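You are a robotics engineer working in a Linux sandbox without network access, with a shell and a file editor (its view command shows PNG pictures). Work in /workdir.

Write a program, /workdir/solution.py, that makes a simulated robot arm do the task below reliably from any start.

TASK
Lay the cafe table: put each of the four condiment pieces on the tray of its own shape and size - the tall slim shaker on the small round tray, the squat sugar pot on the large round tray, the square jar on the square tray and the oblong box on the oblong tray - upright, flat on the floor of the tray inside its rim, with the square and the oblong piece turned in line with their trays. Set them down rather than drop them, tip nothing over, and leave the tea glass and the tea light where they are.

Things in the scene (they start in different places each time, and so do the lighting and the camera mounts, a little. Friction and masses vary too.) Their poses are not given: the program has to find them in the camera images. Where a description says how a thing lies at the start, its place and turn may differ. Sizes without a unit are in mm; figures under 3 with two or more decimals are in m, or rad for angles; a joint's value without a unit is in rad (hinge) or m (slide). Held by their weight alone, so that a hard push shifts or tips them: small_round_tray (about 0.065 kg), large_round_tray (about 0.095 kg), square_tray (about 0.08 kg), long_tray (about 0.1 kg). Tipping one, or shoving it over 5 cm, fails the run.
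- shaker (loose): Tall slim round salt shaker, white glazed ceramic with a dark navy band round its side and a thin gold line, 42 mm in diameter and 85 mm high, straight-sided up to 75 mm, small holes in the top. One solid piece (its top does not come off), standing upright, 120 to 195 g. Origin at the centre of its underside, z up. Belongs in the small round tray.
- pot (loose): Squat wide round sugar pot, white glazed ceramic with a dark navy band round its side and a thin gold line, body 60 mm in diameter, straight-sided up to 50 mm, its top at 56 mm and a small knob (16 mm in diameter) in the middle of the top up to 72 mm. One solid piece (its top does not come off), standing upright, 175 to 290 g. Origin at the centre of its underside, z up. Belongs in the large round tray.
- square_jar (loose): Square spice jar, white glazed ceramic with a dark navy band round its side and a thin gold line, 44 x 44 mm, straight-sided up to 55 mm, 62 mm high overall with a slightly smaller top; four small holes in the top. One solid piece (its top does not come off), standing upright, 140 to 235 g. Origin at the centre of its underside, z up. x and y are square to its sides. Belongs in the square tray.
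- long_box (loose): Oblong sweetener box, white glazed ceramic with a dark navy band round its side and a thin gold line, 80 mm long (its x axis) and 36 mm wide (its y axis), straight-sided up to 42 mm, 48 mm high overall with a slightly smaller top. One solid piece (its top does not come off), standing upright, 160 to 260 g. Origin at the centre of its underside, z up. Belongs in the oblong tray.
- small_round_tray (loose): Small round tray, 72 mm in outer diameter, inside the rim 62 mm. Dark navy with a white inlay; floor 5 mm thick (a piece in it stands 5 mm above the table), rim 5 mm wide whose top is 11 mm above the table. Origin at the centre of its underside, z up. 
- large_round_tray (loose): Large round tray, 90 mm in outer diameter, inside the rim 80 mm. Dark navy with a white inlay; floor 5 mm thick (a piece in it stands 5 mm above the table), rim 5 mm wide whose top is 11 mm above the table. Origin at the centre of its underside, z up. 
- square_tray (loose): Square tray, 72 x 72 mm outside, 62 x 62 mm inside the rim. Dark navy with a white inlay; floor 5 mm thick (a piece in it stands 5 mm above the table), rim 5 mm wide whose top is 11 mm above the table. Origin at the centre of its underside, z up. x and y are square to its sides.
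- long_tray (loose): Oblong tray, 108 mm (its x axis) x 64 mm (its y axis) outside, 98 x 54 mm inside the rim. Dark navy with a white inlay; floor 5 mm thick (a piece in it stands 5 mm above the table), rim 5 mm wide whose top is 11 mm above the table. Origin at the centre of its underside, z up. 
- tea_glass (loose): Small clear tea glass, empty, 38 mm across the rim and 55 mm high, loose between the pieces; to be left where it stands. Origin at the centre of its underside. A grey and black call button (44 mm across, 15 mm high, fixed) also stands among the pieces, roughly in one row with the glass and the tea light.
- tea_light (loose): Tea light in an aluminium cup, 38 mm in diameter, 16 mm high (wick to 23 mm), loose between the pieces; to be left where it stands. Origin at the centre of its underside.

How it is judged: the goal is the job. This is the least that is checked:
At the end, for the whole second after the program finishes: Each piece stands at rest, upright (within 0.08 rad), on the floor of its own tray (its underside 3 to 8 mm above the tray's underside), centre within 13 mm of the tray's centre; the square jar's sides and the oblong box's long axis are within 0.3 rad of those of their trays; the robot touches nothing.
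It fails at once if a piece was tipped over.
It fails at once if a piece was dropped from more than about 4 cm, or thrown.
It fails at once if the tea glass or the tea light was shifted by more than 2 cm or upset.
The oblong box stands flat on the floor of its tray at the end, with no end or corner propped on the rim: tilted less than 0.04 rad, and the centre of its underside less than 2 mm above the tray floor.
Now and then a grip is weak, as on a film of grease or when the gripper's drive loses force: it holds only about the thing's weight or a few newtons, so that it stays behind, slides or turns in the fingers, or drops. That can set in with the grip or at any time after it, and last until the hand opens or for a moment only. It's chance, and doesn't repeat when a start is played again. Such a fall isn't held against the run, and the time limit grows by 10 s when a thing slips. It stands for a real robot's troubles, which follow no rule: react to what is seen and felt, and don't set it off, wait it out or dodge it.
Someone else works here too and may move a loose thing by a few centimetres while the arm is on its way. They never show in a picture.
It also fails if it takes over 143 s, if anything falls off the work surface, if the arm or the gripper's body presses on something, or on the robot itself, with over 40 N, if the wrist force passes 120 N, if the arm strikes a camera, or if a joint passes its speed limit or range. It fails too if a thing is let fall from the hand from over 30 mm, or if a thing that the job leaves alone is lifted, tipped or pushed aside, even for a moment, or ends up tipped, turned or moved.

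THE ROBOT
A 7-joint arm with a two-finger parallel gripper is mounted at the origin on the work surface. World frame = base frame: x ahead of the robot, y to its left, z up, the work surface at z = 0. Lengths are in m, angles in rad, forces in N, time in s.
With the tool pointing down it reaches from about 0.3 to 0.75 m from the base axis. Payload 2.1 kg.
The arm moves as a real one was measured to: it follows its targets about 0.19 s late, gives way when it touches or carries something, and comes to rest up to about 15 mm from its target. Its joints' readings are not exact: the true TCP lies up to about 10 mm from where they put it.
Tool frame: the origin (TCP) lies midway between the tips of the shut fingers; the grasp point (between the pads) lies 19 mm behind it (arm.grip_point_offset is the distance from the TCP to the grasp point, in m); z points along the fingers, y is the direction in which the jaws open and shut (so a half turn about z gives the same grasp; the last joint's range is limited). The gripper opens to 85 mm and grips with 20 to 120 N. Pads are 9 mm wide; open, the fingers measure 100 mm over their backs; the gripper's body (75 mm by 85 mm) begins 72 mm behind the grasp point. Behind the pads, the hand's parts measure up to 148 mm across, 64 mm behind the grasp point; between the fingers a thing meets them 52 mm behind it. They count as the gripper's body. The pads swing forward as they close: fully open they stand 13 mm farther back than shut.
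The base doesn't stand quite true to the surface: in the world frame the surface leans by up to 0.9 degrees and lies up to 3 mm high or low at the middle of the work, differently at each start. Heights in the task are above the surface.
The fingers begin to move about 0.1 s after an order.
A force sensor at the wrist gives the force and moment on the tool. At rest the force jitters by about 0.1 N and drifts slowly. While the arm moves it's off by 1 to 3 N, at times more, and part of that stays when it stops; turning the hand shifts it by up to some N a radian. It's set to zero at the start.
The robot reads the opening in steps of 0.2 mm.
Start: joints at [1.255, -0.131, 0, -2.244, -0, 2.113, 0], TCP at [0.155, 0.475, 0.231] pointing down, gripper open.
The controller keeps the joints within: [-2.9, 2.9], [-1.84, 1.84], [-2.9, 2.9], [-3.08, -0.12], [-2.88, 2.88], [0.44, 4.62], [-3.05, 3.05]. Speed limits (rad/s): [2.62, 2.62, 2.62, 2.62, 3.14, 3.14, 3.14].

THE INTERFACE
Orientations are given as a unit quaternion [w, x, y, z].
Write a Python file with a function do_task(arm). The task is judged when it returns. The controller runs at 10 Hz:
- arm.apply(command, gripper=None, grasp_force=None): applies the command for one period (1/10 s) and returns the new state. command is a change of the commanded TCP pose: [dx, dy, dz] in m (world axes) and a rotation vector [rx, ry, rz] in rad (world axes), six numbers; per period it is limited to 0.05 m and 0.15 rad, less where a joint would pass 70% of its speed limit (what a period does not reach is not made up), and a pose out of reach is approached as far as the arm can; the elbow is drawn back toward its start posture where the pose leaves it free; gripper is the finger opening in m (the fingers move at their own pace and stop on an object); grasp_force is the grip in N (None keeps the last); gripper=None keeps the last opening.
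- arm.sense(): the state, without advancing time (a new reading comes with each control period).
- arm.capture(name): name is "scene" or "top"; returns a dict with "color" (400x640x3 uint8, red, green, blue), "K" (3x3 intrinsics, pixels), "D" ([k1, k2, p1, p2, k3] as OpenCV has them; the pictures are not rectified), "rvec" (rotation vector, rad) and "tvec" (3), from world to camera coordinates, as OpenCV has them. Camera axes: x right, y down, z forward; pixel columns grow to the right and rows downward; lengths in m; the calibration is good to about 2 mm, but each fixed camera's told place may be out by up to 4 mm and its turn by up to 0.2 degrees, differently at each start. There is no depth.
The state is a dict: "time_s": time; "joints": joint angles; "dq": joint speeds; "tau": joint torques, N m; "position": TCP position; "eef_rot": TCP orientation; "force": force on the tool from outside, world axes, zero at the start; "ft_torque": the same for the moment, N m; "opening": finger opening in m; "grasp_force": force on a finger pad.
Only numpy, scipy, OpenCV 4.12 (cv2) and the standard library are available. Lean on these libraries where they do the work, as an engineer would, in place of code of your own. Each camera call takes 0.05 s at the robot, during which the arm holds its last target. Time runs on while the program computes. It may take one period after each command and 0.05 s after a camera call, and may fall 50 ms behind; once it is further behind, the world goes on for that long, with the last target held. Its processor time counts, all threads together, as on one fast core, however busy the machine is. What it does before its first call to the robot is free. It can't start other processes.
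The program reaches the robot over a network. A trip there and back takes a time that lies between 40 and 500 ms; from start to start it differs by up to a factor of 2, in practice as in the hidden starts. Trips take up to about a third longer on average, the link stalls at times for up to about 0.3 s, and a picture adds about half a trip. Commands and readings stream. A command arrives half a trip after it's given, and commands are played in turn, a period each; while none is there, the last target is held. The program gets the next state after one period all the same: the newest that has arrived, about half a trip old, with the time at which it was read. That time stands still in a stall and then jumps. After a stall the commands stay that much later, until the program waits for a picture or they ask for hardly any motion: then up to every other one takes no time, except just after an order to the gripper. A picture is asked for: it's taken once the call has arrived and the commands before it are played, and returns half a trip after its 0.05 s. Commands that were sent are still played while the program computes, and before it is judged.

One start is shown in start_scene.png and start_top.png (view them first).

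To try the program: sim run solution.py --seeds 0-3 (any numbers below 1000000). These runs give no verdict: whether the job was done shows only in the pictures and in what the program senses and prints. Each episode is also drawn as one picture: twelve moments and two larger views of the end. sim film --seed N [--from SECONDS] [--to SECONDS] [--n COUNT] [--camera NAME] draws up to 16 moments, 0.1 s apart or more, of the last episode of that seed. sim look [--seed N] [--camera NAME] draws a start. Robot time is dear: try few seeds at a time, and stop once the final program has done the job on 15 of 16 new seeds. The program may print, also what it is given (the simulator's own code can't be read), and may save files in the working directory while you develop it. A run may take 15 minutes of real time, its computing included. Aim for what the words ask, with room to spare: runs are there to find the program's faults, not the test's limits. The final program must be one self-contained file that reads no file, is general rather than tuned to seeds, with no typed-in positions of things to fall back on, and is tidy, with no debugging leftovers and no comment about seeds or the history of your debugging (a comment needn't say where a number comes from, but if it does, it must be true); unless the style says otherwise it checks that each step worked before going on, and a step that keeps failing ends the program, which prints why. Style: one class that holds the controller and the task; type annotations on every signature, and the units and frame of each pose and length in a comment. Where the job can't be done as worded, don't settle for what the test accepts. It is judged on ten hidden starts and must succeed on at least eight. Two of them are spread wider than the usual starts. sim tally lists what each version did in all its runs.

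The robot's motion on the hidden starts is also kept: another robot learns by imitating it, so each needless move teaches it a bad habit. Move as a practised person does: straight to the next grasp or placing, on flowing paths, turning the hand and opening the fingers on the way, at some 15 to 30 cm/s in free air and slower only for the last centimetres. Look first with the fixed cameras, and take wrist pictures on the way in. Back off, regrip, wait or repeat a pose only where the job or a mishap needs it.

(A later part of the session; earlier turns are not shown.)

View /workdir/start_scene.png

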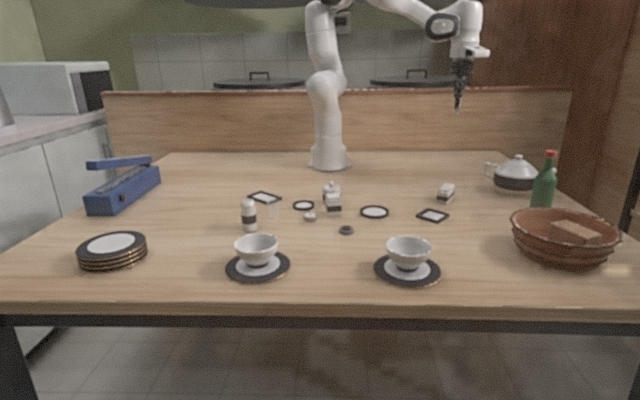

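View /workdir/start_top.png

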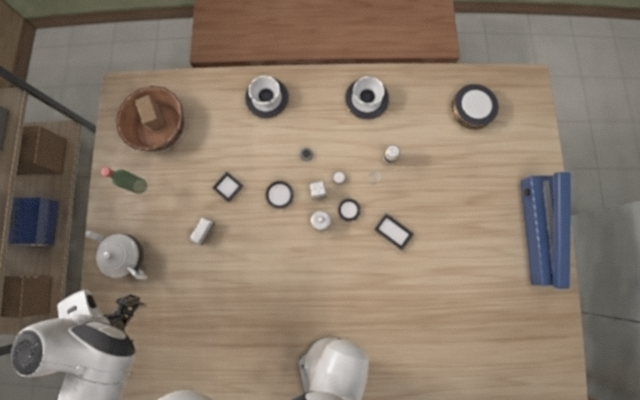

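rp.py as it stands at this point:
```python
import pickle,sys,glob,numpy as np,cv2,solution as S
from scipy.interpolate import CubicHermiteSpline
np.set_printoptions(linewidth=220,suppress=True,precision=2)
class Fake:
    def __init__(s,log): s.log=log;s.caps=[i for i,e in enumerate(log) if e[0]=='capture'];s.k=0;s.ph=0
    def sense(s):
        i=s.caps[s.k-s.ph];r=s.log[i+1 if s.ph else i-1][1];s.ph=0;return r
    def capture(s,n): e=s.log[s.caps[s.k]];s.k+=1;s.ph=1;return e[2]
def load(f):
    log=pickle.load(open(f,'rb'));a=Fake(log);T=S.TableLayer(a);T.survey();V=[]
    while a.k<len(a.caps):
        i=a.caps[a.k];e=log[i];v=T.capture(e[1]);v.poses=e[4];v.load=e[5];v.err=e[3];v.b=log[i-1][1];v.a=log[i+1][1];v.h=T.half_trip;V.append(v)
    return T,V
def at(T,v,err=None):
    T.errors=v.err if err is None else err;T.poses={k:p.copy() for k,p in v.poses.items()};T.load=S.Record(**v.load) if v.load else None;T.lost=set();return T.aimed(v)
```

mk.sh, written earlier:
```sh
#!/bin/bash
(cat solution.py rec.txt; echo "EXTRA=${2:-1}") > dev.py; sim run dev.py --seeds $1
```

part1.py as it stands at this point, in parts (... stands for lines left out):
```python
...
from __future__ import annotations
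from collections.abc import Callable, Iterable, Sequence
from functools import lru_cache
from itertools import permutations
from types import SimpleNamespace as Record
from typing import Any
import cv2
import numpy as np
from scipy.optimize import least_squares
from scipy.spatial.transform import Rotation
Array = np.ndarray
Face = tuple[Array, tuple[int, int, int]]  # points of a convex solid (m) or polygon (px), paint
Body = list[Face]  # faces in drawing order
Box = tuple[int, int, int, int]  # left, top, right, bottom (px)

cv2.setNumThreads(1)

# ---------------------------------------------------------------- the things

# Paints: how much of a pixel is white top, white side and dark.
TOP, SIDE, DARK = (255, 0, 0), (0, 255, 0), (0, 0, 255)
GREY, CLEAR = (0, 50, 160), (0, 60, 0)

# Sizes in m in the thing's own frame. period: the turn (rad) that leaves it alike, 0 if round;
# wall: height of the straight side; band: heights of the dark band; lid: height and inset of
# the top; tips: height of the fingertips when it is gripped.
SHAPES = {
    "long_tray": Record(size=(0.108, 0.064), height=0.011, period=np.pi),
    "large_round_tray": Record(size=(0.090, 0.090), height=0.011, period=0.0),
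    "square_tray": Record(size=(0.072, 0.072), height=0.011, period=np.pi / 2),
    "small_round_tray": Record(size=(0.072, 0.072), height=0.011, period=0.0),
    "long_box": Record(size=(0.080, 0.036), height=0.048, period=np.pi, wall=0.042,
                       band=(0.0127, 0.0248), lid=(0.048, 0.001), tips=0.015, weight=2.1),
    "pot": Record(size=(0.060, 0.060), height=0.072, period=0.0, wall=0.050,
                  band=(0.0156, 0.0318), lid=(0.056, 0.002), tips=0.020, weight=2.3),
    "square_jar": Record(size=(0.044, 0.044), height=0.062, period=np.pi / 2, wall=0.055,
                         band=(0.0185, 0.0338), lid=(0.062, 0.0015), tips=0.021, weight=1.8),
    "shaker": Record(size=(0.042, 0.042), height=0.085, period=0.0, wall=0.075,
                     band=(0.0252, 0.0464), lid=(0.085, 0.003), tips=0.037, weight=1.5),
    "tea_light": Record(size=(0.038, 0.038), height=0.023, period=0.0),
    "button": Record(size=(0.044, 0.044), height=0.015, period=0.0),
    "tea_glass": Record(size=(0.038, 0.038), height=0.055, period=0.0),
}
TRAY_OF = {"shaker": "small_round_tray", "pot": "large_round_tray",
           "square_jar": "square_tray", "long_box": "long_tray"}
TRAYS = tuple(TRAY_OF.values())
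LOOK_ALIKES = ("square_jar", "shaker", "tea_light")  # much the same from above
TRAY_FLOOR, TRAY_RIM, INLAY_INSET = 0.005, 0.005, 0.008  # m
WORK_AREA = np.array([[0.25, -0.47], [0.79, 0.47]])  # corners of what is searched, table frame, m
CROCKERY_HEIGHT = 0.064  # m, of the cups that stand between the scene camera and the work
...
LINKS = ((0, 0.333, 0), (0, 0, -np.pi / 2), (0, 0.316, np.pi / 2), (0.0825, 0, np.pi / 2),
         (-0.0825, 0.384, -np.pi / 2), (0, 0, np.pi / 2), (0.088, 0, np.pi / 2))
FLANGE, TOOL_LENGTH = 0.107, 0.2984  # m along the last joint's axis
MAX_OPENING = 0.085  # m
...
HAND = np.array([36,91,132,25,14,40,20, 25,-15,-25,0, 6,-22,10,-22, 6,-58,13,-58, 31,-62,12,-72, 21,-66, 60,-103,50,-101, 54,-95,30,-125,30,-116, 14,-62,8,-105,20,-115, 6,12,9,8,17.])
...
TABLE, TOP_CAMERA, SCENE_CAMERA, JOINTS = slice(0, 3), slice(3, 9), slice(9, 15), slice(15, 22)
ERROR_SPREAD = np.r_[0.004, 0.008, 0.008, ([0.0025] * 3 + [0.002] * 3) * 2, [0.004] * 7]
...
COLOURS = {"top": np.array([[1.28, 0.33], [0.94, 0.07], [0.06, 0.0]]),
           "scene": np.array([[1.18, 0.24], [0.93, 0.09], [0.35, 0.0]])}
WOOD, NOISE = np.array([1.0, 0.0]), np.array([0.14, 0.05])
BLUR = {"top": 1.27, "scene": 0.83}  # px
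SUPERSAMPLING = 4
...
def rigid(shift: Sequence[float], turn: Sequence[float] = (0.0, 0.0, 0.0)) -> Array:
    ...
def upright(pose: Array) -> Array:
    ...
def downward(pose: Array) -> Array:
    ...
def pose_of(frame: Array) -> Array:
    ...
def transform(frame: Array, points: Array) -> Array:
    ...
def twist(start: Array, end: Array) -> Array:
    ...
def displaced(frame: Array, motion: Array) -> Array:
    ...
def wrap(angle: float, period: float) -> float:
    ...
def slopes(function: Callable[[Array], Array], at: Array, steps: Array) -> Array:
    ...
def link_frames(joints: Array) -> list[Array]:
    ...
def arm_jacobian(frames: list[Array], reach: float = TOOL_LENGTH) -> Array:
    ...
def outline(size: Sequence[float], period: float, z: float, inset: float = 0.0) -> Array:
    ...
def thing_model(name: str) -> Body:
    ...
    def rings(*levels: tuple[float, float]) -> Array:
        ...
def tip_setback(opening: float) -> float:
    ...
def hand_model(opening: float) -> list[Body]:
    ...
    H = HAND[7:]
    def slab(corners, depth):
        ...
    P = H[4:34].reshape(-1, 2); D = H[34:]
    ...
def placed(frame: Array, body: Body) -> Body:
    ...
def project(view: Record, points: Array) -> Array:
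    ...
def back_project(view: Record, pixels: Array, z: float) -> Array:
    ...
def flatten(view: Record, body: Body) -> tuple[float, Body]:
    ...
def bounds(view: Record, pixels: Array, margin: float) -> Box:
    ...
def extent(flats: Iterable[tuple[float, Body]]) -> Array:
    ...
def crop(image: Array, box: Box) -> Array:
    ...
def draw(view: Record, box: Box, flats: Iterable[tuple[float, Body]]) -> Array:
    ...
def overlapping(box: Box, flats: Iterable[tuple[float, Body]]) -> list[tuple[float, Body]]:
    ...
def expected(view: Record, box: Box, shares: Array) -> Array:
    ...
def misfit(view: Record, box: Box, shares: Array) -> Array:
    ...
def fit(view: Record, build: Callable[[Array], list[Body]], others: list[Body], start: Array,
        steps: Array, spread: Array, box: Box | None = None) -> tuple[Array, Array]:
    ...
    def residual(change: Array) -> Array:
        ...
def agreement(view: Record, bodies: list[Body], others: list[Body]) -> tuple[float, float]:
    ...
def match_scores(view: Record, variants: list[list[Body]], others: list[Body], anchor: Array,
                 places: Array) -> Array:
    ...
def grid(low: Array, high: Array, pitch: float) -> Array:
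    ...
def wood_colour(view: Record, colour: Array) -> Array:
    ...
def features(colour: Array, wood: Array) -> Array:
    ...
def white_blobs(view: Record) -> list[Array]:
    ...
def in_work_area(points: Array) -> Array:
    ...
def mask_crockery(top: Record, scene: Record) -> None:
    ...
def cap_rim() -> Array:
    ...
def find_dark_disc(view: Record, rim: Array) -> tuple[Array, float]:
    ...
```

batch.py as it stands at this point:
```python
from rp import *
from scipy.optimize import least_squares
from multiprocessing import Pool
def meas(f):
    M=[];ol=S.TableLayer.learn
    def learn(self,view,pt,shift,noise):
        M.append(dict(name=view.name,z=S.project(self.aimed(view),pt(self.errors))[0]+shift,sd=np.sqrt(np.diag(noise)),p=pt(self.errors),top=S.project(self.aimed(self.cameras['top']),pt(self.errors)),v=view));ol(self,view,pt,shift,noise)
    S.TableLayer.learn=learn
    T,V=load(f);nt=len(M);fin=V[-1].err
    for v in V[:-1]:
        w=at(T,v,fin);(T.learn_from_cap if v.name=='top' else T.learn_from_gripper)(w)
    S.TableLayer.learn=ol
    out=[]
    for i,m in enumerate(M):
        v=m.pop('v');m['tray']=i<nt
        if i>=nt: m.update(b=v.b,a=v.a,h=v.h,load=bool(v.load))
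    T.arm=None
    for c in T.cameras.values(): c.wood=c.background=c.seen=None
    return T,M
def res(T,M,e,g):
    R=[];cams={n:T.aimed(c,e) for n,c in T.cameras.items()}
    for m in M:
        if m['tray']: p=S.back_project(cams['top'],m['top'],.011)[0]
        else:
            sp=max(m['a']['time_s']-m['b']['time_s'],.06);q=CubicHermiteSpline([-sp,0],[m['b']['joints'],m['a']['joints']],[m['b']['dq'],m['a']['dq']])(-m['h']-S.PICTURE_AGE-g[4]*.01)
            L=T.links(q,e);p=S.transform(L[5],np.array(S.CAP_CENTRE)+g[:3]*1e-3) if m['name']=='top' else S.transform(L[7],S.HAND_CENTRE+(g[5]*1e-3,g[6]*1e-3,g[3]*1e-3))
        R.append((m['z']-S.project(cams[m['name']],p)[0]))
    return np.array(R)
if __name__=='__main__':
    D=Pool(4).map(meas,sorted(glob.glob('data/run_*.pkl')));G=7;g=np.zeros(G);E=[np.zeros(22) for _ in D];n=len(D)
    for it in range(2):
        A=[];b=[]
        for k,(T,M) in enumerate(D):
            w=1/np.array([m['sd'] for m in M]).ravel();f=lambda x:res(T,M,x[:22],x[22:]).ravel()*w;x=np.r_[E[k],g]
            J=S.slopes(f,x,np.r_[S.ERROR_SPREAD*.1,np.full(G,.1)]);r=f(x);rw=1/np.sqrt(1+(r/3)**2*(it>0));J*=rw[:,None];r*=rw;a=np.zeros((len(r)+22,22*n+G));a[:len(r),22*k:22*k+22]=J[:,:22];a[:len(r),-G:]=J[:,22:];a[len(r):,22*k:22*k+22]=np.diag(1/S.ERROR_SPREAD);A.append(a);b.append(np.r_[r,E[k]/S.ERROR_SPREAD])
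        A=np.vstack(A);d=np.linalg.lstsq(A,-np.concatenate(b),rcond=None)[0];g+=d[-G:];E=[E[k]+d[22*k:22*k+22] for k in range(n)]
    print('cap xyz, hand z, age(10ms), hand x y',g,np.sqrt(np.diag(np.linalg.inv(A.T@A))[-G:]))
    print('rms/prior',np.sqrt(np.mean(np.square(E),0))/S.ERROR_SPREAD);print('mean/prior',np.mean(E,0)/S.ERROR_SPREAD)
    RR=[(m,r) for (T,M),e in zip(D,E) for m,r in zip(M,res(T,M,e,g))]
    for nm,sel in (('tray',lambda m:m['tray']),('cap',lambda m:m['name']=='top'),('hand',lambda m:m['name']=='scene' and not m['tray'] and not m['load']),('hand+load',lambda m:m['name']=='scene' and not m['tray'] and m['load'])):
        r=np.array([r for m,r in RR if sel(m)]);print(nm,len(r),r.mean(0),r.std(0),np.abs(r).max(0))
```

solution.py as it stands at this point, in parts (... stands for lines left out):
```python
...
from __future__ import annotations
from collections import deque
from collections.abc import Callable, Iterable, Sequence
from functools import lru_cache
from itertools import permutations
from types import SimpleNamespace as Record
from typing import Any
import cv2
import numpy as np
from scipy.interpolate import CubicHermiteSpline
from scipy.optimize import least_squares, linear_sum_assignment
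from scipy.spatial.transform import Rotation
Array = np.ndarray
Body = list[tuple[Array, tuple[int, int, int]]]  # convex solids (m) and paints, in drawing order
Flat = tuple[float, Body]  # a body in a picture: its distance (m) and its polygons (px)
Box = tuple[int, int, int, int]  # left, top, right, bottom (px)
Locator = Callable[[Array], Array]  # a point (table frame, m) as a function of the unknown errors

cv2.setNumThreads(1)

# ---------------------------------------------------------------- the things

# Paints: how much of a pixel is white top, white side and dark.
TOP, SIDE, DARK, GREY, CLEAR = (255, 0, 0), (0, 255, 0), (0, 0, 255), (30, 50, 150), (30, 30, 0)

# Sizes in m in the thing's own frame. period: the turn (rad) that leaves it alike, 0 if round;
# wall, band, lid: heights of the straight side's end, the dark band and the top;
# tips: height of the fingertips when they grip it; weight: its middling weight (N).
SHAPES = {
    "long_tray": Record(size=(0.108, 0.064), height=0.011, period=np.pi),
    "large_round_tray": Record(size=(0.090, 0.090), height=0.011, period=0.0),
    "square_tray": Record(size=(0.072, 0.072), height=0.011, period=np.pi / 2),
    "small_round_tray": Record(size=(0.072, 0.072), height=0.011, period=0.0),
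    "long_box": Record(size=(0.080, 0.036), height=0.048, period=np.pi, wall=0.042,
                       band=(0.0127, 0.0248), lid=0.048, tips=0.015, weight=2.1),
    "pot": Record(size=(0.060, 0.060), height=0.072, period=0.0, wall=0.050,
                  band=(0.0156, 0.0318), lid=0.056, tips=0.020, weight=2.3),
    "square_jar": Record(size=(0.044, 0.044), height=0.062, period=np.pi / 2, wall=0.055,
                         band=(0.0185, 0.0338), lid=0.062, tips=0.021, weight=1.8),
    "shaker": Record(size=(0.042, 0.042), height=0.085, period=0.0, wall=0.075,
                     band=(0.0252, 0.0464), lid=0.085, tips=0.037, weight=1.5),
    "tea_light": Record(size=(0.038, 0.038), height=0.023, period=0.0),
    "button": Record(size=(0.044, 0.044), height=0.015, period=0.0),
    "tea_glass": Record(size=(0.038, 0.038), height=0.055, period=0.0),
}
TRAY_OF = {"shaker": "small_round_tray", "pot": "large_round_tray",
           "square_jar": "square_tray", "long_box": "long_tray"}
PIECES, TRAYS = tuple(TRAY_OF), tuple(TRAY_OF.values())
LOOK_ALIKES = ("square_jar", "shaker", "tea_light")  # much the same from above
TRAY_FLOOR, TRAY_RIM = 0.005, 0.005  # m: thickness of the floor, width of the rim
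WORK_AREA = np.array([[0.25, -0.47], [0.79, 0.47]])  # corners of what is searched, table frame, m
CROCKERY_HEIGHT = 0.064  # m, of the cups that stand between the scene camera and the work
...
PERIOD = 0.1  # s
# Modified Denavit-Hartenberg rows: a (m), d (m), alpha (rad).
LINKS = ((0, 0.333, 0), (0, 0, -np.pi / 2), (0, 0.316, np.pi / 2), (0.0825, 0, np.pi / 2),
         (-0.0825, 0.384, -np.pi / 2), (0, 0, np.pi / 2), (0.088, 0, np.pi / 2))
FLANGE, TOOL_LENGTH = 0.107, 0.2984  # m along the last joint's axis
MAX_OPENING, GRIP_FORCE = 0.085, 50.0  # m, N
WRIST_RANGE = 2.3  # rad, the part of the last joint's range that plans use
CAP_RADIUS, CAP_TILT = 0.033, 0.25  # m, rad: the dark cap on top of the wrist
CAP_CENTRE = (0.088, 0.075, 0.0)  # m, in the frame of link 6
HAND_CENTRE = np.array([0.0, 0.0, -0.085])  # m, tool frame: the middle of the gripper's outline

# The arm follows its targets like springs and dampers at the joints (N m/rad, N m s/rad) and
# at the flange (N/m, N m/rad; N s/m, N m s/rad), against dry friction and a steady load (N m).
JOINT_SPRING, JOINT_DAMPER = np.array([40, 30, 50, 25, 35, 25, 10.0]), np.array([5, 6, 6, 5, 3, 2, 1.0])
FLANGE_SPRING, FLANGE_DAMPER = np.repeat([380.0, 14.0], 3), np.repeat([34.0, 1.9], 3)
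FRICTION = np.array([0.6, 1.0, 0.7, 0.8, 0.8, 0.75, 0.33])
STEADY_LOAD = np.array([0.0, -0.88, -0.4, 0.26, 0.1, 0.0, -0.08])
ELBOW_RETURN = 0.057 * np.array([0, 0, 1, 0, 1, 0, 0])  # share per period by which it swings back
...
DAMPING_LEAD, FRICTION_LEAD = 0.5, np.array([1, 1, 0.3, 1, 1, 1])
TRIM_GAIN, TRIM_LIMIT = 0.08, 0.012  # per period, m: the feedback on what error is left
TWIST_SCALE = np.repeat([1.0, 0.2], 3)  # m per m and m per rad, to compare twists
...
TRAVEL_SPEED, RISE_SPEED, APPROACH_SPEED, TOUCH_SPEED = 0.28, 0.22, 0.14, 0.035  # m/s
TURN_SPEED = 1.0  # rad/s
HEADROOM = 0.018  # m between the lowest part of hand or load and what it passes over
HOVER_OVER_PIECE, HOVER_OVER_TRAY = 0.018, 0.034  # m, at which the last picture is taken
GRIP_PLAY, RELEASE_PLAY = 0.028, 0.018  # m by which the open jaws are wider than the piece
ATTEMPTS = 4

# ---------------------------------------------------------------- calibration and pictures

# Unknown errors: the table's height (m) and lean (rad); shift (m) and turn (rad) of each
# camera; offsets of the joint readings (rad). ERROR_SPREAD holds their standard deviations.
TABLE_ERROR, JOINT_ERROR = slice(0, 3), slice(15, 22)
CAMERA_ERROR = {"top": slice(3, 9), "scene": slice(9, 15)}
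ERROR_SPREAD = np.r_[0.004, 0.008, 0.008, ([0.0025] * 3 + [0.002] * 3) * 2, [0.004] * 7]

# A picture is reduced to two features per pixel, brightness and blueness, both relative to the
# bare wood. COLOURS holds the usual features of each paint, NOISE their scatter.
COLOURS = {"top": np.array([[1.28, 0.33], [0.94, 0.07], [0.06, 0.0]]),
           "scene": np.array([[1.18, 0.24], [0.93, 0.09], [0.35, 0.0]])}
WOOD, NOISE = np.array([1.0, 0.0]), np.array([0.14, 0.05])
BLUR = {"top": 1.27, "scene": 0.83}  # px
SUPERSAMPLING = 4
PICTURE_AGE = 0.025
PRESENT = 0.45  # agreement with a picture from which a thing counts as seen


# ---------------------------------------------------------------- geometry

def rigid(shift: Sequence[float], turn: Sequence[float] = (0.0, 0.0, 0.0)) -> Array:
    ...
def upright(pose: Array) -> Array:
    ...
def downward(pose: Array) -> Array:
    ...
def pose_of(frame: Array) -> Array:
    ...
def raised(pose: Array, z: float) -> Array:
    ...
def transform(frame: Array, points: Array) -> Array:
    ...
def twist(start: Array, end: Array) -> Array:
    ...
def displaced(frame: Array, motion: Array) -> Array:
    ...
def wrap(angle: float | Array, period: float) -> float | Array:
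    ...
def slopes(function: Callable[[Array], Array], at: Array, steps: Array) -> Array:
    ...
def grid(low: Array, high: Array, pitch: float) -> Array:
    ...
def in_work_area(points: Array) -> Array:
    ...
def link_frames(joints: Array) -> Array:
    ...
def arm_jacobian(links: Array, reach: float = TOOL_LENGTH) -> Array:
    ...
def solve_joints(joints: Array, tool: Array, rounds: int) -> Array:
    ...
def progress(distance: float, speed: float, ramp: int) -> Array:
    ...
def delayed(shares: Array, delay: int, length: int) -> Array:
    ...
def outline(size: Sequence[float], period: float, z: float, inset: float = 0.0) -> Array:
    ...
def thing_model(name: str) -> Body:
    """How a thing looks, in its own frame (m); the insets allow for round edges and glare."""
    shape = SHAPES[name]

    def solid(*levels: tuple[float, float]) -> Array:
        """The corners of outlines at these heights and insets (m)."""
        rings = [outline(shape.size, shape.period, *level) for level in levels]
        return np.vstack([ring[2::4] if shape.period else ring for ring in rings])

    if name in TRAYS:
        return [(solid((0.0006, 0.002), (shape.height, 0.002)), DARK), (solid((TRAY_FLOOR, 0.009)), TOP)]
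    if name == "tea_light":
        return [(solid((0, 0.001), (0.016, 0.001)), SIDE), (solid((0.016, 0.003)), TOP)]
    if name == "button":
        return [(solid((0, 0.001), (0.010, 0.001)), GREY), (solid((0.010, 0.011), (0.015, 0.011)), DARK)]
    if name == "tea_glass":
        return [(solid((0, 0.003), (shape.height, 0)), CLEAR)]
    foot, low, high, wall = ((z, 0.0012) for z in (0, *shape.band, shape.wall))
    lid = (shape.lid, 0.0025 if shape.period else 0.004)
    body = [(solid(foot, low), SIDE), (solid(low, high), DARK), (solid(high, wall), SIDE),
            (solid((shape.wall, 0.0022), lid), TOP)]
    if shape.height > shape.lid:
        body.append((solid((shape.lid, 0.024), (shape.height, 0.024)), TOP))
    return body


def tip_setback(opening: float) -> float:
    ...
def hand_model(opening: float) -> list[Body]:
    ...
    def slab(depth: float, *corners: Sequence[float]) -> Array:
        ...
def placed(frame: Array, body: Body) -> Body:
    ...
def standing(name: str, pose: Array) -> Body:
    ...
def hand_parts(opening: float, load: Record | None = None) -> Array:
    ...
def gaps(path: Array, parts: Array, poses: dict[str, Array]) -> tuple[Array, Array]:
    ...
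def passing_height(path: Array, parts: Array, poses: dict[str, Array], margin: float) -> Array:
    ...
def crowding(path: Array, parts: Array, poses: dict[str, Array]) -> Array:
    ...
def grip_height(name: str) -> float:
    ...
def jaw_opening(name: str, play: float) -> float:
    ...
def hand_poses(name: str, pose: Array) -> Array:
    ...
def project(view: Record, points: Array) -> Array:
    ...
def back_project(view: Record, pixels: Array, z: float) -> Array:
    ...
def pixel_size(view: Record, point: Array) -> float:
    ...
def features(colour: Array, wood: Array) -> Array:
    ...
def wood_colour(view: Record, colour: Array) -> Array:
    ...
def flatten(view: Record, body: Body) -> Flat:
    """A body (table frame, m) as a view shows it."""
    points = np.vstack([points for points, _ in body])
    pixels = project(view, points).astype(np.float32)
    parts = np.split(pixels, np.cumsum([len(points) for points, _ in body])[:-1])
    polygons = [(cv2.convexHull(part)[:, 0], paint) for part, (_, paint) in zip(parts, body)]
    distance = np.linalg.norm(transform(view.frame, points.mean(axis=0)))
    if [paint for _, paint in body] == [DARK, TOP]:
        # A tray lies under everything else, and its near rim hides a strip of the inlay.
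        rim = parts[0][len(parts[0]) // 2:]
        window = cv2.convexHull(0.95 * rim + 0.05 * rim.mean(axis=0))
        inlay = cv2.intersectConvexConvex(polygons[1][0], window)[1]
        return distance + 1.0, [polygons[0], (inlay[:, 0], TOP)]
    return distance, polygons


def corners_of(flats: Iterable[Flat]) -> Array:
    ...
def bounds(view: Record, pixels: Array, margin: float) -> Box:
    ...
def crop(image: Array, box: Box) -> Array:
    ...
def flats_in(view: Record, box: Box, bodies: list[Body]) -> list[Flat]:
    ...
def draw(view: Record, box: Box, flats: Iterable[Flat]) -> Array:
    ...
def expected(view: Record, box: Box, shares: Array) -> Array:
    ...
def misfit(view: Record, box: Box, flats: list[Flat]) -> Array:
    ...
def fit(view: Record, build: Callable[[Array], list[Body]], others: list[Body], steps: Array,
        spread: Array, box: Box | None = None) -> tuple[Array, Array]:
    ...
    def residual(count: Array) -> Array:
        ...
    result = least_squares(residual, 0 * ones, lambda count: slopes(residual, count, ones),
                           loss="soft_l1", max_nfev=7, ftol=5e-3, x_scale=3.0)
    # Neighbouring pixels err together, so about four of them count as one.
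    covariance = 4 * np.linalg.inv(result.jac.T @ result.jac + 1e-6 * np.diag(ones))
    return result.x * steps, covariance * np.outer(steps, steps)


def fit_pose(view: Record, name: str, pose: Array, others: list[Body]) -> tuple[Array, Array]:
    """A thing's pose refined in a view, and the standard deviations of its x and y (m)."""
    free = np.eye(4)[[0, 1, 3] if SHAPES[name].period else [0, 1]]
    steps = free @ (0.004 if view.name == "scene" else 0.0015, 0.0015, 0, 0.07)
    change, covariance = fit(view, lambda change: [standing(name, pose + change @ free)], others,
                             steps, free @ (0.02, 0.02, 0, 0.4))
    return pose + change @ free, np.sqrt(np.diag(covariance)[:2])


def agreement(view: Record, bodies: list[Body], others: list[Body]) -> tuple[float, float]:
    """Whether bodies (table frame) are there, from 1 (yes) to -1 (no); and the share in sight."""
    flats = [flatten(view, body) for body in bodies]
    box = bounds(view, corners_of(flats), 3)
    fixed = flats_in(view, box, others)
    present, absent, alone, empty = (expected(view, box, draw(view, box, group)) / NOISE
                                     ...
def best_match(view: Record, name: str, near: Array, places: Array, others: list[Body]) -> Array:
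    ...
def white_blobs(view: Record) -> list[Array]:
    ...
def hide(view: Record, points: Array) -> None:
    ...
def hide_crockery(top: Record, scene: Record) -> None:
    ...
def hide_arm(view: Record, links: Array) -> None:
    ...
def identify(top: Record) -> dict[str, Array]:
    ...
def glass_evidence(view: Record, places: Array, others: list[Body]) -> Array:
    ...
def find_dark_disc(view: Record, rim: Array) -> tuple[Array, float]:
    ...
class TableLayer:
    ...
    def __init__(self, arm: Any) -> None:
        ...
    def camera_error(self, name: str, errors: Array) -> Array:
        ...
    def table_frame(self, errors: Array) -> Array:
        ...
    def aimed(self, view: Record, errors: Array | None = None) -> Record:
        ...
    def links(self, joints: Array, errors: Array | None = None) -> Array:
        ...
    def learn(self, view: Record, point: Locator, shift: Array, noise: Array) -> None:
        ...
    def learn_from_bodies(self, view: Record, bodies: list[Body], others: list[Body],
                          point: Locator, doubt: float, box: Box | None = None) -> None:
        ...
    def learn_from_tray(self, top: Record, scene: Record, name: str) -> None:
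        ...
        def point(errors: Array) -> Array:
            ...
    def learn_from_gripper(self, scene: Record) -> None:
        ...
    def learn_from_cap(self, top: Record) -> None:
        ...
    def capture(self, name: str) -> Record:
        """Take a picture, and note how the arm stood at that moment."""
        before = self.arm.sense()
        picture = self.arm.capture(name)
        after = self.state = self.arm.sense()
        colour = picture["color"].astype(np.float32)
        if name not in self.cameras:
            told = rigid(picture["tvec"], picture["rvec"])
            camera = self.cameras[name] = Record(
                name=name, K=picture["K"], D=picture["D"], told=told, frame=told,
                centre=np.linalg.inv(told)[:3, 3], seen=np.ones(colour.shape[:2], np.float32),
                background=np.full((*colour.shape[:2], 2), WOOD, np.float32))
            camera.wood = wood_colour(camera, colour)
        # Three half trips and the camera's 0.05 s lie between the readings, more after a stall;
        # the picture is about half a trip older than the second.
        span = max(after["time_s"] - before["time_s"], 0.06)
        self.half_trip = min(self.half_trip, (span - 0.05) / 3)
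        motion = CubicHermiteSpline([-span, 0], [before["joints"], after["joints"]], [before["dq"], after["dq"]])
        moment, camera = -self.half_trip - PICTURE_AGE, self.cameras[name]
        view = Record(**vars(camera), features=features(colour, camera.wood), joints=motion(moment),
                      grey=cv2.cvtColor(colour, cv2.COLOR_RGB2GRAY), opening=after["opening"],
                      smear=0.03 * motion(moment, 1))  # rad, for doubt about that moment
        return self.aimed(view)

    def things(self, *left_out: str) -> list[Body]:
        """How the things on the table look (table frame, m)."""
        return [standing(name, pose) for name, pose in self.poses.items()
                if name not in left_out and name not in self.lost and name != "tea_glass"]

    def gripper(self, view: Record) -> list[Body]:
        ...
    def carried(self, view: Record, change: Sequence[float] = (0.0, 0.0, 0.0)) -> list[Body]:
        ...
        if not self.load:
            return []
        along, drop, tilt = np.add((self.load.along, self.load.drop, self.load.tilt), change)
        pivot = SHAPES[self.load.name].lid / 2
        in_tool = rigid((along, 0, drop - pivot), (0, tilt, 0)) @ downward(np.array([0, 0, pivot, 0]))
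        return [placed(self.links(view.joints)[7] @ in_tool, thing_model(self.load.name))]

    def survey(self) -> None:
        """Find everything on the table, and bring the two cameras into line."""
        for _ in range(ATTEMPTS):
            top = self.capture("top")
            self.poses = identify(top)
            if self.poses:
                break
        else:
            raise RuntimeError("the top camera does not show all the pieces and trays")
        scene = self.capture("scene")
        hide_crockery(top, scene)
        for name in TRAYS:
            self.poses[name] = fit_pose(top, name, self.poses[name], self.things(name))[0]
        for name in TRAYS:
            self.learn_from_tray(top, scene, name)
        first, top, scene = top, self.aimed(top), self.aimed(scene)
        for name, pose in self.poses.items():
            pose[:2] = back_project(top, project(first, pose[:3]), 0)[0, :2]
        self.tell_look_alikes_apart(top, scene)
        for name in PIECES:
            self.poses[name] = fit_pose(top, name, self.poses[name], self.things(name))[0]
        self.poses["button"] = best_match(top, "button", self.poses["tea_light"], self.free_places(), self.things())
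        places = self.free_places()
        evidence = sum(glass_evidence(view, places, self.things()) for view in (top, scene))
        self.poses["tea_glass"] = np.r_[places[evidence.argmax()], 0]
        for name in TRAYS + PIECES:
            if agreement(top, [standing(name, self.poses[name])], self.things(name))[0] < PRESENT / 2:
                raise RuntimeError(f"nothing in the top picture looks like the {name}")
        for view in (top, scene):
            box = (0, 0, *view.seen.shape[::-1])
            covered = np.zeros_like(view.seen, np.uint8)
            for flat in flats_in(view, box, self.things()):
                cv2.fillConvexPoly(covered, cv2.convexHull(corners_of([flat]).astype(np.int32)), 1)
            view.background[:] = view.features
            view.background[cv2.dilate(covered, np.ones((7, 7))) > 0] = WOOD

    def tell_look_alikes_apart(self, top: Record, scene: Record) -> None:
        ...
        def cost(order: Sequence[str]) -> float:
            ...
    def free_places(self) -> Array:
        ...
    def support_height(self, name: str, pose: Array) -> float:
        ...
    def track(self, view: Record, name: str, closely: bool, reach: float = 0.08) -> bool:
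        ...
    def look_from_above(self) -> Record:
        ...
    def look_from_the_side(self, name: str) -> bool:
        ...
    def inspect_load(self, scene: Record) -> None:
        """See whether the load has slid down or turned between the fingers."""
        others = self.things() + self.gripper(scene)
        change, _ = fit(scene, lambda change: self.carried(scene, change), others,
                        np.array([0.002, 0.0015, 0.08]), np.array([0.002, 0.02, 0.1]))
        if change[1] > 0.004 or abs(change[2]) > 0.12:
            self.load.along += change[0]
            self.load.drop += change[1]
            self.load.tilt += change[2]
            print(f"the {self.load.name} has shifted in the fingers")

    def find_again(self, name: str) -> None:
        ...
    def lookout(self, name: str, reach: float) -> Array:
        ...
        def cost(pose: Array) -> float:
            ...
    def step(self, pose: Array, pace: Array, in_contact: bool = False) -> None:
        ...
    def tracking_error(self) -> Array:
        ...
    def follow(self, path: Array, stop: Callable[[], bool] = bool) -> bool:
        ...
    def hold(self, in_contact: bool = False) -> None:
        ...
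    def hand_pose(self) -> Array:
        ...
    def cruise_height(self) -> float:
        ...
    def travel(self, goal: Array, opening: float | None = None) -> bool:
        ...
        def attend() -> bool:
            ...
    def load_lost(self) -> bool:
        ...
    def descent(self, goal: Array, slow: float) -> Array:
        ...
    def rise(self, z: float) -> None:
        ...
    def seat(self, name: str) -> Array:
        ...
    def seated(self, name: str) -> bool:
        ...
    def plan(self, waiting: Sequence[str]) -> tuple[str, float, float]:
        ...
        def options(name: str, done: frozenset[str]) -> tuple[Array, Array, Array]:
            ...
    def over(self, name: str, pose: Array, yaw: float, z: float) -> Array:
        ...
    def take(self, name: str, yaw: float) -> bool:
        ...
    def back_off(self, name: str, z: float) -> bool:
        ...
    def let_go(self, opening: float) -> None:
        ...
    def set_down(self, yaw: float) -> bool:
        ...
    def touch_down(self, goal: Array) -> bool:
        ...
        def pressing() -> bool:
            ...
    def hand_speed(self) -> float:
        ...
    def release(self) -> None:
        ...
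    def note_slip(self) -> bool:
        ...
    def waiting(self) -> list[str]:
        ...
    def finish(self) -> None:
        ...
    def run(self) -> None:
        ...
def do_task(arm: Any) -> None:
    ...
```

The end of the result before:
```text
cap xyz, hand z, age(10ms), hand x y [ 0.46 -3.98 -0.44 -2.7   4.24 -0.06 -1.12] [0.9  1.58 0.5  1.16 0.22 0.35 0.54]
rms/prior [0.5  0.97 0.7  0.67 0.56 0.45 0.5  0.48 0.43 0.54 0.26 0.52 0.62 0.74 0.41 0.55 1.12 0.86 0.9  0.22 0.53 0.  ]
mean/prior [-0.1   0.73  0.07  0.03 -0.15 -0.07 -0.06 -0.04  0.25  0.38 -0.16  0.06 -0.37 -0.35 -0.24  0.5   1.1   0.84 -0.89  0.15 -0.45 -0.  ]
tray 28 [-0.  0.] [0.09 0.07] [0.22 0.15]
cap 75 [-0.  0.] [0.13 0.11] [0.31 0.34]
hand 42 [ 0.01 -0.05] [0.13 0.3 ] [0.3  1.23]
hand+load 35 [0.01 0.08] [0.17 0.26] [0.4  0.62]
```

```bash
cd /workdir; python - <<'E'
s=open('solution.py').read()
def rep(a,b):
    global s
    assert s.count(a)==1,(a,s.count(a)); s=s.replace(a,b)
rep("PICTURE_AGE = 0.025","PICTURE_AGE = 0.067  # s by which a picture is older than the reading after it, besides half a trip")
rep("smear=0.03 *","smear=0.02 *")
rep("(0.088, 0.075, 0.0)","(0.088, 0.073, 0.0)")
rep("[0.004] * 7]","[0.005] * 7]")
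rep("TOP, SIDE, DARK, GREY, CLEAR = (255, 0, 0), (0, 255, 0), (0, 0, 255), (30, 50, 150), (30, 30, 0)","TOP, SIDE, DARK = (255, 0, 0), (0, 255, 0), (0, 0, 255)\nGREY, SHADED = (30, 50, 150), (120, 40, 95)")
rep('''    if name == "tea_glass":
        return [(solid((0, 0.003), (shape.height, 0)), CLEAR)]
''','')
rep("if [paint for _, paint in body] == [DARK, TOP]:","if body[0][1] == DARK and body[-1][1] in (TOP, SHADED):")
rep("(inlay[:, 0], TOP)]","(inlay[:, 0], body[1][1])]")
rep('''        return [standing(name, pose) for name, pose in self.poses.items()
                if name not in left_out and name not in self.lost and name != "tea_glass"]
''','''        return [self.body(name, pose) for name, pose in self.poses.items()
                if name not in left_out and name not in self.lost and name != "tea_glass"]

    def body(self, name: str, pose: Array) -> Body:
        """How a thing looks at a pose (table frame, m); a piece shades the inlay that it stands on."""
        body = standing(name, pose)
        if name in TRAYS and any(np.linalg.norm((self.poses[piece] - pose)[:2]) < 0.02
                                 for piece in PIECES if piece in self.poses):
            return [body[0], (body[1][0], SHADED)]
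        return body
''')
rep('''def fit_pose(view: Record, name: str, pose: Array, others: list[Body]) -> tuple[Array, Array]:
    """A thing's pose refined in a view, and the standard deviations of its x and y (m)."""
    free = np.eye(4)[[0, 1, 3] if SHAPES[name].period else [0, 1]]
    steps = free @ (0.004 if view.name == "scene" else 0.0015, 0.0015, 0, 0.07)
    change, covariance = fit(view, lambda change: [standing(name, pose + change @ free)], others,
                             steps, free @ (0.02, 0.02, 0, 0.4))
    return pose + change @ free, np.sqrt(np.diag(covariance)[:2])


''','')
rep("    def survey(self)",'''    def fit_pose(self, view: Record, name: str, pose: Array, others: list[Body]) -> tuple[Array, Array]:
        """A thing's pose refined in a view, and the standard deviations of its x and y (m)."""
        free = np.eye(4)[[0, 1, 3] if SHAPES[name].period else [0, 1]]
        steps = free @ (0.004 if view.name == "scene" else 0.0015, 0.0015, 0, 0.07)
        change, covariance = fit(view, lambda change: [self.body(name, pose + change @ free)], others,
                                 steps, free @ (0.02, 0.02, 0, 0.4))
        return pose + change @ free, np.sqrt(np.diag(covariance)[:2])

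    def survey(self)''')
s=s.replace("= fit_pose(","= self.fit_pose(")
for k in ("known","pose","found[0]"): rep(f"agreement(view, [standing(name, {k})]",f"agreement(view, [self.body(name, {k})]")
open('solution.py','w').write(s)
E
sed -i 's/{n:fit_pose/{n:T.fit_pose/' rec.txt
cat > ev.py <<'E'
from rp import *
from multiprocessing import Pool
def one(f):
    T,V=load(f);T.covariance=T.covariance;O={};I=[]
    for v in V[:-1]:
        e=T.errors;w=at(T,v,e);(T.learn_from_cap if v.name=='top' else T.learn_from_gripper)(w);w=T.aimed(v)
        if v.name=='scene' and v.load:
            oth=T.things()+T.gripper(w);c,C=S.fit(w,lambda c:T.carried(w,c),oth,np.array([.002,.0015,.08]),np.array([.002,.02,.1]))
            b=S.bounds(w,S.corners_of([S.flatten(w,k) for k in T.carried(w)]),6);m=[np.sum(S.misfit(w,b,S.flats_in(w,b,oth+T.carried(w,k)))**2) for k in (0*c,c)]
            I.append((T.load.name,c*[1e3,1e3,1],np.sqrt(np.diag(C))*[1e3,1e3,1],np.array(S.agreement(w,T.carried(w),oth)),round(m[1]/m[0],2),round(m[0]-m[1])))
    e=T.errors
    for sh in SH:
        S.SHADED=sh;r=[]
        for v in (V[-1],[v for v in V if v.name=='scene'][-1]):
            w=at(T,v,e);q=[]
            for n in S.PIECES:
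                oth=T.things(n)+(T.gripper(w) if v.name=='scene' else []);p,sd=T.fit_pose(w,n,T.poses[n],oth);t=S.TRAY_OF[n]
                q.append([*(p-T.poses[t])[:2]*1e3,S.agreement(w,[T.body(n,p)],oth)[0],S.agreement(w,[T.body(t,T.poses[t])],T.things(t))[0]])
            r.append(q)
        O[sh]=r
    return O,I
SH=[(255,0,0),(170,30,55),(120,40,95),(80,60,115),(60,130,65)]
if __name__=='__main__':
    R=Pool(4).map(one,sorted(glob.glob('data/run_*.pkl')))
    for sh in SH:
        a=np.array([r[0][sh] for r in R]);print(sh,'top',a[:,0].mean((0,1)),a[:,0].std((0,1)),'scene',a[:,1].mean((0,1)),a[:,1].std((0,1)),'diff',(a[:,0]-a[:,1]).std((0,1))[:2],a[:,0].min((0,1))[2:])
    for r in R:
        for i in r[1]: print(*i)
E
OPENBLAS_NUM_THREADS=1 python ev.py
```

```text
(255, 0, 0) top [0.08 1.73 1.1  0.93] [2.91 3.14 0.31 0.19] scene [-1.    1.17  0.89  1.24] [3.26 3.2  0.19 0.2 ] diff [2.37 1.13] [0.64 0.44]
(170, 30, 55) top [0.58 2.01 0.86 1.1 ] [3.   3.28 0.25 0.21] scene [-1.27  1.51  0.81  1.26] [3.27 3.16 0.3  0.21] diff [2.28 0.89] [0.47 0.46]
(120, 40, 95) top [0.76 2.13 0.87 1.04] [2.95 3.04 0.24 0.22] scene [-1.22  1.7   0.77  1.24] [3.16 3.08 0.38 0.2 ] diff [1.98 0.87] [0.42 0.4 ]
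(80, 60, 115) top [0.79 2.13 0.91 0.96] [2.93 2.88 0.23 0.23] scene [-1.2   1.81  0.76  1.21] [3.1  2.98 0.42 0.2 ] diff [1.97 0.84] [0.37 0.33]
(60, 130, 65) top [0.77 2.13 0.89 1.09] [3.   3.03 0.24 0.24] scene [-1.22  1.73  0.79  1.25] [3.08 3.06 0.4  0.21] diff [1.94 0.84] [0.39 0.41]
long_box [ 4.73 -1.61  0.  ] [1.12 0.56 0.02] [0.73 0.66] 0.73 298
shaker [ 3.49 -3.   -0.04] [0.75 0.66 0.03] [0.72 0.75] 0.79 216
pot [ 2.76 -1.45  0.01] [0.84 0.67 0.03] [0.58 0.93] 0.94 71
square_jar [ 1.83  1.36 -0.  ] [3.74 1.78 0.04] [0.36 1.12] 0.93 95
long_box [ 9.07 -5.81  0.  ] [0.86 0.38 0.01] [0.91 0.68] 0.55 2044
shaker [-1.65 -2.36 -0.03] [0.56 0.42 0.02] [1.59 0.87] 0.81 377
square_jar [-0.34 -0.31 -0.04] [1.87 0.86 0.03] [1.31 1.19] 0.99 17
long_box [ 3.61 -2.59 -0.  ] [0.57 0.32 0.02] [1.14 0.68] 0.76 832
pot [ 2.06 -0.71 -0.02] [0.9  0.48 0.02] [1.41 0.89] 0.96 69
square_jar [ 3.61 -3.19 -0.02] [0.76 0.68 0.03] [0.34 0.73] 0.85 241
shaker [-0.74 -3.54 -0.06] [0.51 0.65 0.02] [0.79 0.63] 0.85 180
long_box [ 3.68 -3.18 -0.03] [0.69 0.38 0.02] [0.93 0.77] 0.81 464
pot [ 1.5  -4.54 -0.05] [2.09 0.83 0.04] [0.91 0.96] 0.82 296
long_box [-1.15  2.12  0.15] [2.81 1.18 0.01] [0.99 1.01] 0.62 978
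pot [ 0.27 -0.06  0.08] [1.11 0.55 0.03] [1.3  0.94] 0.91 268
shaker [ 3.57 -3.04 -0.02] [3.27 1.49 0.04] [1.3  0.99] 0.96 132
square_jar [ 4.36 -5.18 -0.11] [0.68 0.55 0.04] [1.29 0.7 ] 0.75 798
square_jar [-1.54  1.13 -0.05] [0.74 0.59 0.04] [1.06 0.87] 0.99 23
shaker [-0.62 -0.41 -0.01] [2.48 1.23 0.05] [0.71 0.99] 1.0 9
square_jar [ 2.79 -4.76 -0.01] [0.73 0.73 0.04] [0.49 0.79] 0.73 297
long_box [ 7.63 -5.21 -0.02] [0.95 0.48 0.02] [0.17 0.61] 0.68 864
pot [ 1.87 -6.75 -0.1 ] [0.9  0.74 0.04] [0.44 0.77] 0.78 447
shaker [ 2.02  0.23 -0.02] [0.53 0.55 0.02] [0.97 0.7 ] 0.93 103
shaker [ 1.57  0.49 -0.04] [0.51 0.6  0.02] [0.89 0.74] 0.94 86
pot [-0.11 -3.8  -0.02] [0.75 0.58 0.03] [1.06 0.81] 0.81 349
square_jar [-3.75 -4.38 -0.08] [0.74 0.67 0.04] [0.75 0.8 ] 0.66 659
long_box [-4.15 -1.87 -0.02] [0.79 0.4  0.02] [0.69 0.85] 0.81 570
long_box [-0.82 -2.72  0.03] [0.68 0.43 0.02] [0.53 0.85] 0.79 163
square_jar [-0.41 -5.46 -0.11] [0.85 0.69 0.04] [0.95 0.78] 0.82 487
shaker [ 1.54 -2.65 -0.09] [0.61 0.55 0.03] [0.86 0.87] 0.9 266
pot [-2.31 -2.2  -0.04] [0.8  0.59 0.03] [0.7  0.83] 0.88 221
square_jar [ 4.65 -7.16 -0.14] [0.97 0.81 0.05] [0.31 0.8 ] 0.74 366
pot [10.7  -6.72 -0.02] [1.39 0.7  0.03] [0.84 0.92] 0.82 653
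shaker [ 2.08 -4.2  -0.06] [0.72 0.73 0.03] [0.21 0.79] 0.85 293
long_box [ 5.7  -6.05  0.01] [0.79 0.51 0.02] [0.21 0.77] 0.6 764
```

```bash
cd /workdir; mkdir -p old; mv data/run_* old/; sed -i 's/if change\[1\] > 0.004 or abs(change\[2\]) > 0.12:/if change[1] > 0.005 or abs(change[2]) > 0.2:/' solution.py; ./mk.sh 8-13; sed -i 's/^SH=.*/SH=[(120,40,95)]/' ev.py; OPENBLAS_NUM_THREADS=1 python ev.py;  OPENBLAS_NUM_THREADS=1 python batch.py
```

```text
seed 8: ran (36.83 s, 0.99 s of it while the program computed)
  peaks (forces smoothed over 0.04 s; joint_speed as a share of its limit): {'wrist_N': 12.57, 'joint_speed': 0.43}; upsets: ['shaker was moved 16 mm at 8.5 s']
  printed:
    9.1 touch pot True [-1.   0.3 -1.8 -0. ] along 0.5 drop -0.3
    16.1 touch square_jar True [ 0.1  1.1  0.3 -4.1] along 0.3 drop 1.2
    24.0 touch shaker True [-0.6 -1.4 -1.  -1.1] along 1.8 drop 0.0
    31.0 touch long_box True [ 2.4 -0.6  3.3 -1.5] along -1.2 drop -0.1
    32.2 all four pieces stand on their trays
    final shaker [-1.9  0.3] -0.00; pot [0.1 3. ] 0.00; square_jar [-2.   3.1] -0.02; long_box [ 0.1 -2.1] -0.01;
    data/run_21058_2894.pkl
seed 9: ran (36.76 s, 1.18 s of it while the program computed)
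  peaks (forces smoothed over 0.04 s; joint_speed as a share of its limit): {'wrist_N': 12.34, 'joint_speed': 0.58}; upsets: ['shaker was moved 22 mm at 12.7 s']
  printed:
    9.0 touch long_box True [ 0.2 -0.6  1.  -0.4] along 0.2 drop 1.3
    15.9 touch pot True [-0.2 -0.3  0.  -1.7] along -0.5 drop 1.9
    26.0 touch shaker True [-0.9 -0.9 -1.2 -7.1] along -0.7 drop -0.5
    31.9 touch square_jar True [1.6 0.6 0.4 0.6] along 0.9 drop 0.5
    33.2 all four pieces stand on their trays
    final shaker [-4.7  0.9] -0.00; pot [-2.7  2.6] -0.00; square_jar [-1.   3.1] -0.05; long_box [-6.4  0. ] 0.01;
    data/run_21054_2723.pkl
seed 10: ran (45.43 s, 1.05 s of it while the program computed)
  peaks (forces smoothed over 0.04 s; joint_speed as a share of its limit): {'wrist_N': 8.86, 'joint_speed': 0.33}
  printed:
    9.2 touch square_jar True [ 0.4  0.1 -1.6  0.9] along 1.6 drop -0.5
    17.0 touch pot True [ 0.   0.1  0.9 -5.1] along -0.1 drop 0.2
    25.2 touch shaker True [-0.2 -1.1  0.3 -0.5] along 1.1 drop -0.5
    30.4 the long_box slipped out of the fingers
    39.4 touch long_box True [ 0.3 -0.8  0.   2. ] along 0.1 drop -0.7
    40.9 all four pieces stand on their trays
    final shaker [-0.1  2.8] -0.00; pot [-1.1  2.9] -0.00; square_jar [3.9 5.7] -0.05; long_box [-0.  1.] -0.02;
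    data/run_21078_3001.pkl
seed 11: ran (42.99 s, 0.82 s of it while the program computed)
  peaks (forces smoothed over 0.04 s; joint_speed as a share of its limit): {'wrist_N': 15.34, 'joint_speed': 0.49}
  printed:
    7.3 the pot slipped out of the fingers
    15.3 touch pot True [ 1.8  1.  -0.8 -6.5] along 0.9 drop 2.1
    23.4 touch square_jar True [ 0.   0.1 -1.5 -4.5] along -0.6 drop -0.6
    30.3 touch shaker True [-0.8 -0.2  0.8  1.7] along 2.4 drop 1.4
    38.0 touch long_box True [ 0.9 -0.1 -0.2  0.1] along -0.4 drop 2.7
    39.3 all four pieces stand on their trays
    final shaker [-1.7  4.5] -0.00; pot [-3.4  2.5] 0.00; square_jar [-4.8  2.1] 0.02; long_box [ 0.4 -1.7] 0.01;
    data/run_21086_2525.pkl
seed 12: ran (36.75 s, 1.21 s of it while the program computed)
  peaks (forces smoothed over 0.04 s; joint_speed as a share of its limit): {'wrist_N': 10.02, 'joint_speed': 0.39}
  printed:
    9.0 touch square_jar True [0.6 0.6 0.6 0.3] along 0.1 drop -0.2
    16.8 touch shaker True [ 0.3 -1.6  1.2  0.7] along 0.1 drop -0.1
    24.2 touch pot True [ 1.4  0.8 -0.8 -4.2] along -1.6 drop 2.0
    31.1 touch long_box True [ 1.7  0.7  0.5 -2.5] along -1.4 drop 1.4
    32.3 all four pieces stand on their trays
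    final shaker [-0.7 -1.7] -0.00; pot [1.8 2.3] -0.00; square_jar [0.3 4.9] -0.06; long_box [3.6 5.3] 0.01;
    data/run_21101_2605.pkl
seed 13: ran (37.11 s, 1.48 s of it while the program computed)
  peaks (forces smoothed over 0.04 s; joint_speed as a share of its limit): {'wrist_N': 9.9, 'joint_speed': 0.34}; upsets: ['shaker was moved 32 mm at 11.0 s']
  printed:
    8.1 touch long_box True [ 0.8 -0.9  0.8 -3.5] along -0.8 drop -0.2
    15.7 touch square_jar True [ 0.7  0.4 -0.7 -0.5] along 1.9 drop 0.1
    22.4 touch shaker True [-1.3  0.3 -1.1 -1.2] along 1.7 drop 1.5
    31.5 touch pot True [-1.  -0.9 -1.   0.8] along -0.5 drop 0.3
    32.9 all four pieces stand on their trays
    final shaker [-3.   2.2] -0.00; pot [0.1 1.5] -0.00; square_jar [4.7 4.4] -0.03; long_box [1.6 2.2] -0.05;
    data/run_21108_2959.pkl
seed 8 drawn, picture: /workdir/pics/film_28_8.png
seed 9 drawn, picture: /workdir/pics/film_28_9.png
seed 10 drawn, picture: /workdir/pics/film_28_10.png
seed 11 drawn, picture: /workdir/pics/film_28_11.png
seed 12 drawn, picture: /workdir/pics/film_28_12.png
seed 13 drawn, picture: /workdir/pics/film_28_13.png
6 run
(120, 40, 95) top [0.01 1.99 1.02 1.04] [2.43 1.96 0.27 0.21] scene [-1.    1.91  0.95  1.25] [2.2  2.13 0.29 0.29] diff [1.76 1.12] [0.52 0.64]
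long_box [ 0.7  -2.62 -0.01] [1.54 0.68 0.02] [1.02 0.76] 0.91 231
pot [ 2.96 -3.09 -0.07] [0.65 0.44 0.02] [0.94 1.  ] 0.89 471
shaker [ 0.41 -3.7  -0.09] [0.54 0.52 0.02] [1.33 0.77] 0.84 384
square_jar [ 0.01 -3.69 -0.04] [0.77 0.72 0.04] [0.61 0.81] 0.88 257
pot [ 2.07 -4.49 -0.09] [0.68 0.67 0.03] [0.77 0.74] 0.84 281
square_jar [ 1.69 -1.27 -0.01] [0.8  0.54 0.03] [0.91 0.81] 0.98 51
shaker [-0.   -2.1  -0.02] [0.75 0.68 0.04] [0.67 0.87] 0.92 56
long_box [-1.58  1.37 -0.02] [0.63 0.36 0.02] [0.65 0.85] 0.93 124
square_jar [ 7.15 -5.35 -0.1 ] [1.39 0.76 0.04] [0.92 0.84] 0.81 267
pot [ 4.12 -7.02 -0.14] [1.21 0.84 0.04] [0.64 0.88] 0.8 371
shaker [ 1.55 -4.53 -0.17] [0.93 0.62 0.03] [0.79 0.86] 0.75 345
long_box [ 1.16 -1.77 -0.02] [0.49 0.33 0.01] [0.77 0.87] 0.88 197
pot [-0.37 -4.76 -0.03] [0.56 0.43 0.03] [1.01 0.74] 0.64 878
square_jar [ 2.06 -6.14 -0.07] [0.85 0.29 0.03] [1.03 0.77] 0.54 1131
shaker [ 8.42 -3.85 -0.06] [2.02 1.07 0.04] [0.83 0.79] 0.97 89
long_box [-1.84 -3.85 -0.02] [0.68 0.36 0.02] [0.94 0.81] 0.6 768
square_jar [ 6.68 -2.74 -0.  ] [0.48 0.42 0.03] [1.57 0.8 ] 0.87 518
shaker [-1.75  0.1  -0.03] [0.43 0.36 0.02] [1.66 0.8 ] 0.95 97
pot [ 1.62 -2.55 -0.05] [0.57 0.43 0.02] [1.2  0.68] 0.91 294
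long_box [ 5.52 -2.63 -0.04] [0.7  0.35 0.01] [1.15 0.85] 0.81 815
long_box [ 4.19 -0.55  0.01] [0.92 0.45 0.02] [1.23 0.7 ] 0.96 138
square_jar [ 4.76 -3.7  -0.09] [1.5  0.79 0.04] [1.39 0.8 ] 0.87 253
shaker [ 1.91 -3.47 -0.08] [1.28 0.83 0.04] [1.22 0.92] 0.93 179
pot [ 3.88 -3.13 -0.  ] [1.14 0.67 0.03] [1.42 0.92] 0.89 229
cap xyz, hand z, age(10ms), hand x y [ 1.23 -3.45 -0.15 -2.2   0.42  0.44 -1.03] [0.98 1.87 0.69 1.39 0.25 0.64 0.53]
rms/prior [0.48 0.58 0.54 0.66 0.49 0.49 0.27 0.55 0.49 0.6  0.55 0.56 0.69 0.46 0.41 0.28 0.92 0.8  0.68 0.59 0.45 0.  ]
mean/prior [-0.24 -0.25  0.12 -0.04 -0.07 -0.36 -0.14  0.12  0.24  0.46 -0.32  0.37 -0.26  0.06  0.11  0.23  0.9   0.77 -0.68  0.14 -0.44  0.  ]
tray 23 [0.01 0.  ] [0.08 0.06] [0.17 0.17]
cap 61 [-0.01  0.  ] [0.14 0.13] [0.36 0.3 ]
hand 32 [ 0.02 -0.  ] [0.18 0.25] [0.39 0.94]
hand+load 24 [-0.01 -0.02] [0.15 0.26] [0.26 0.59]
```

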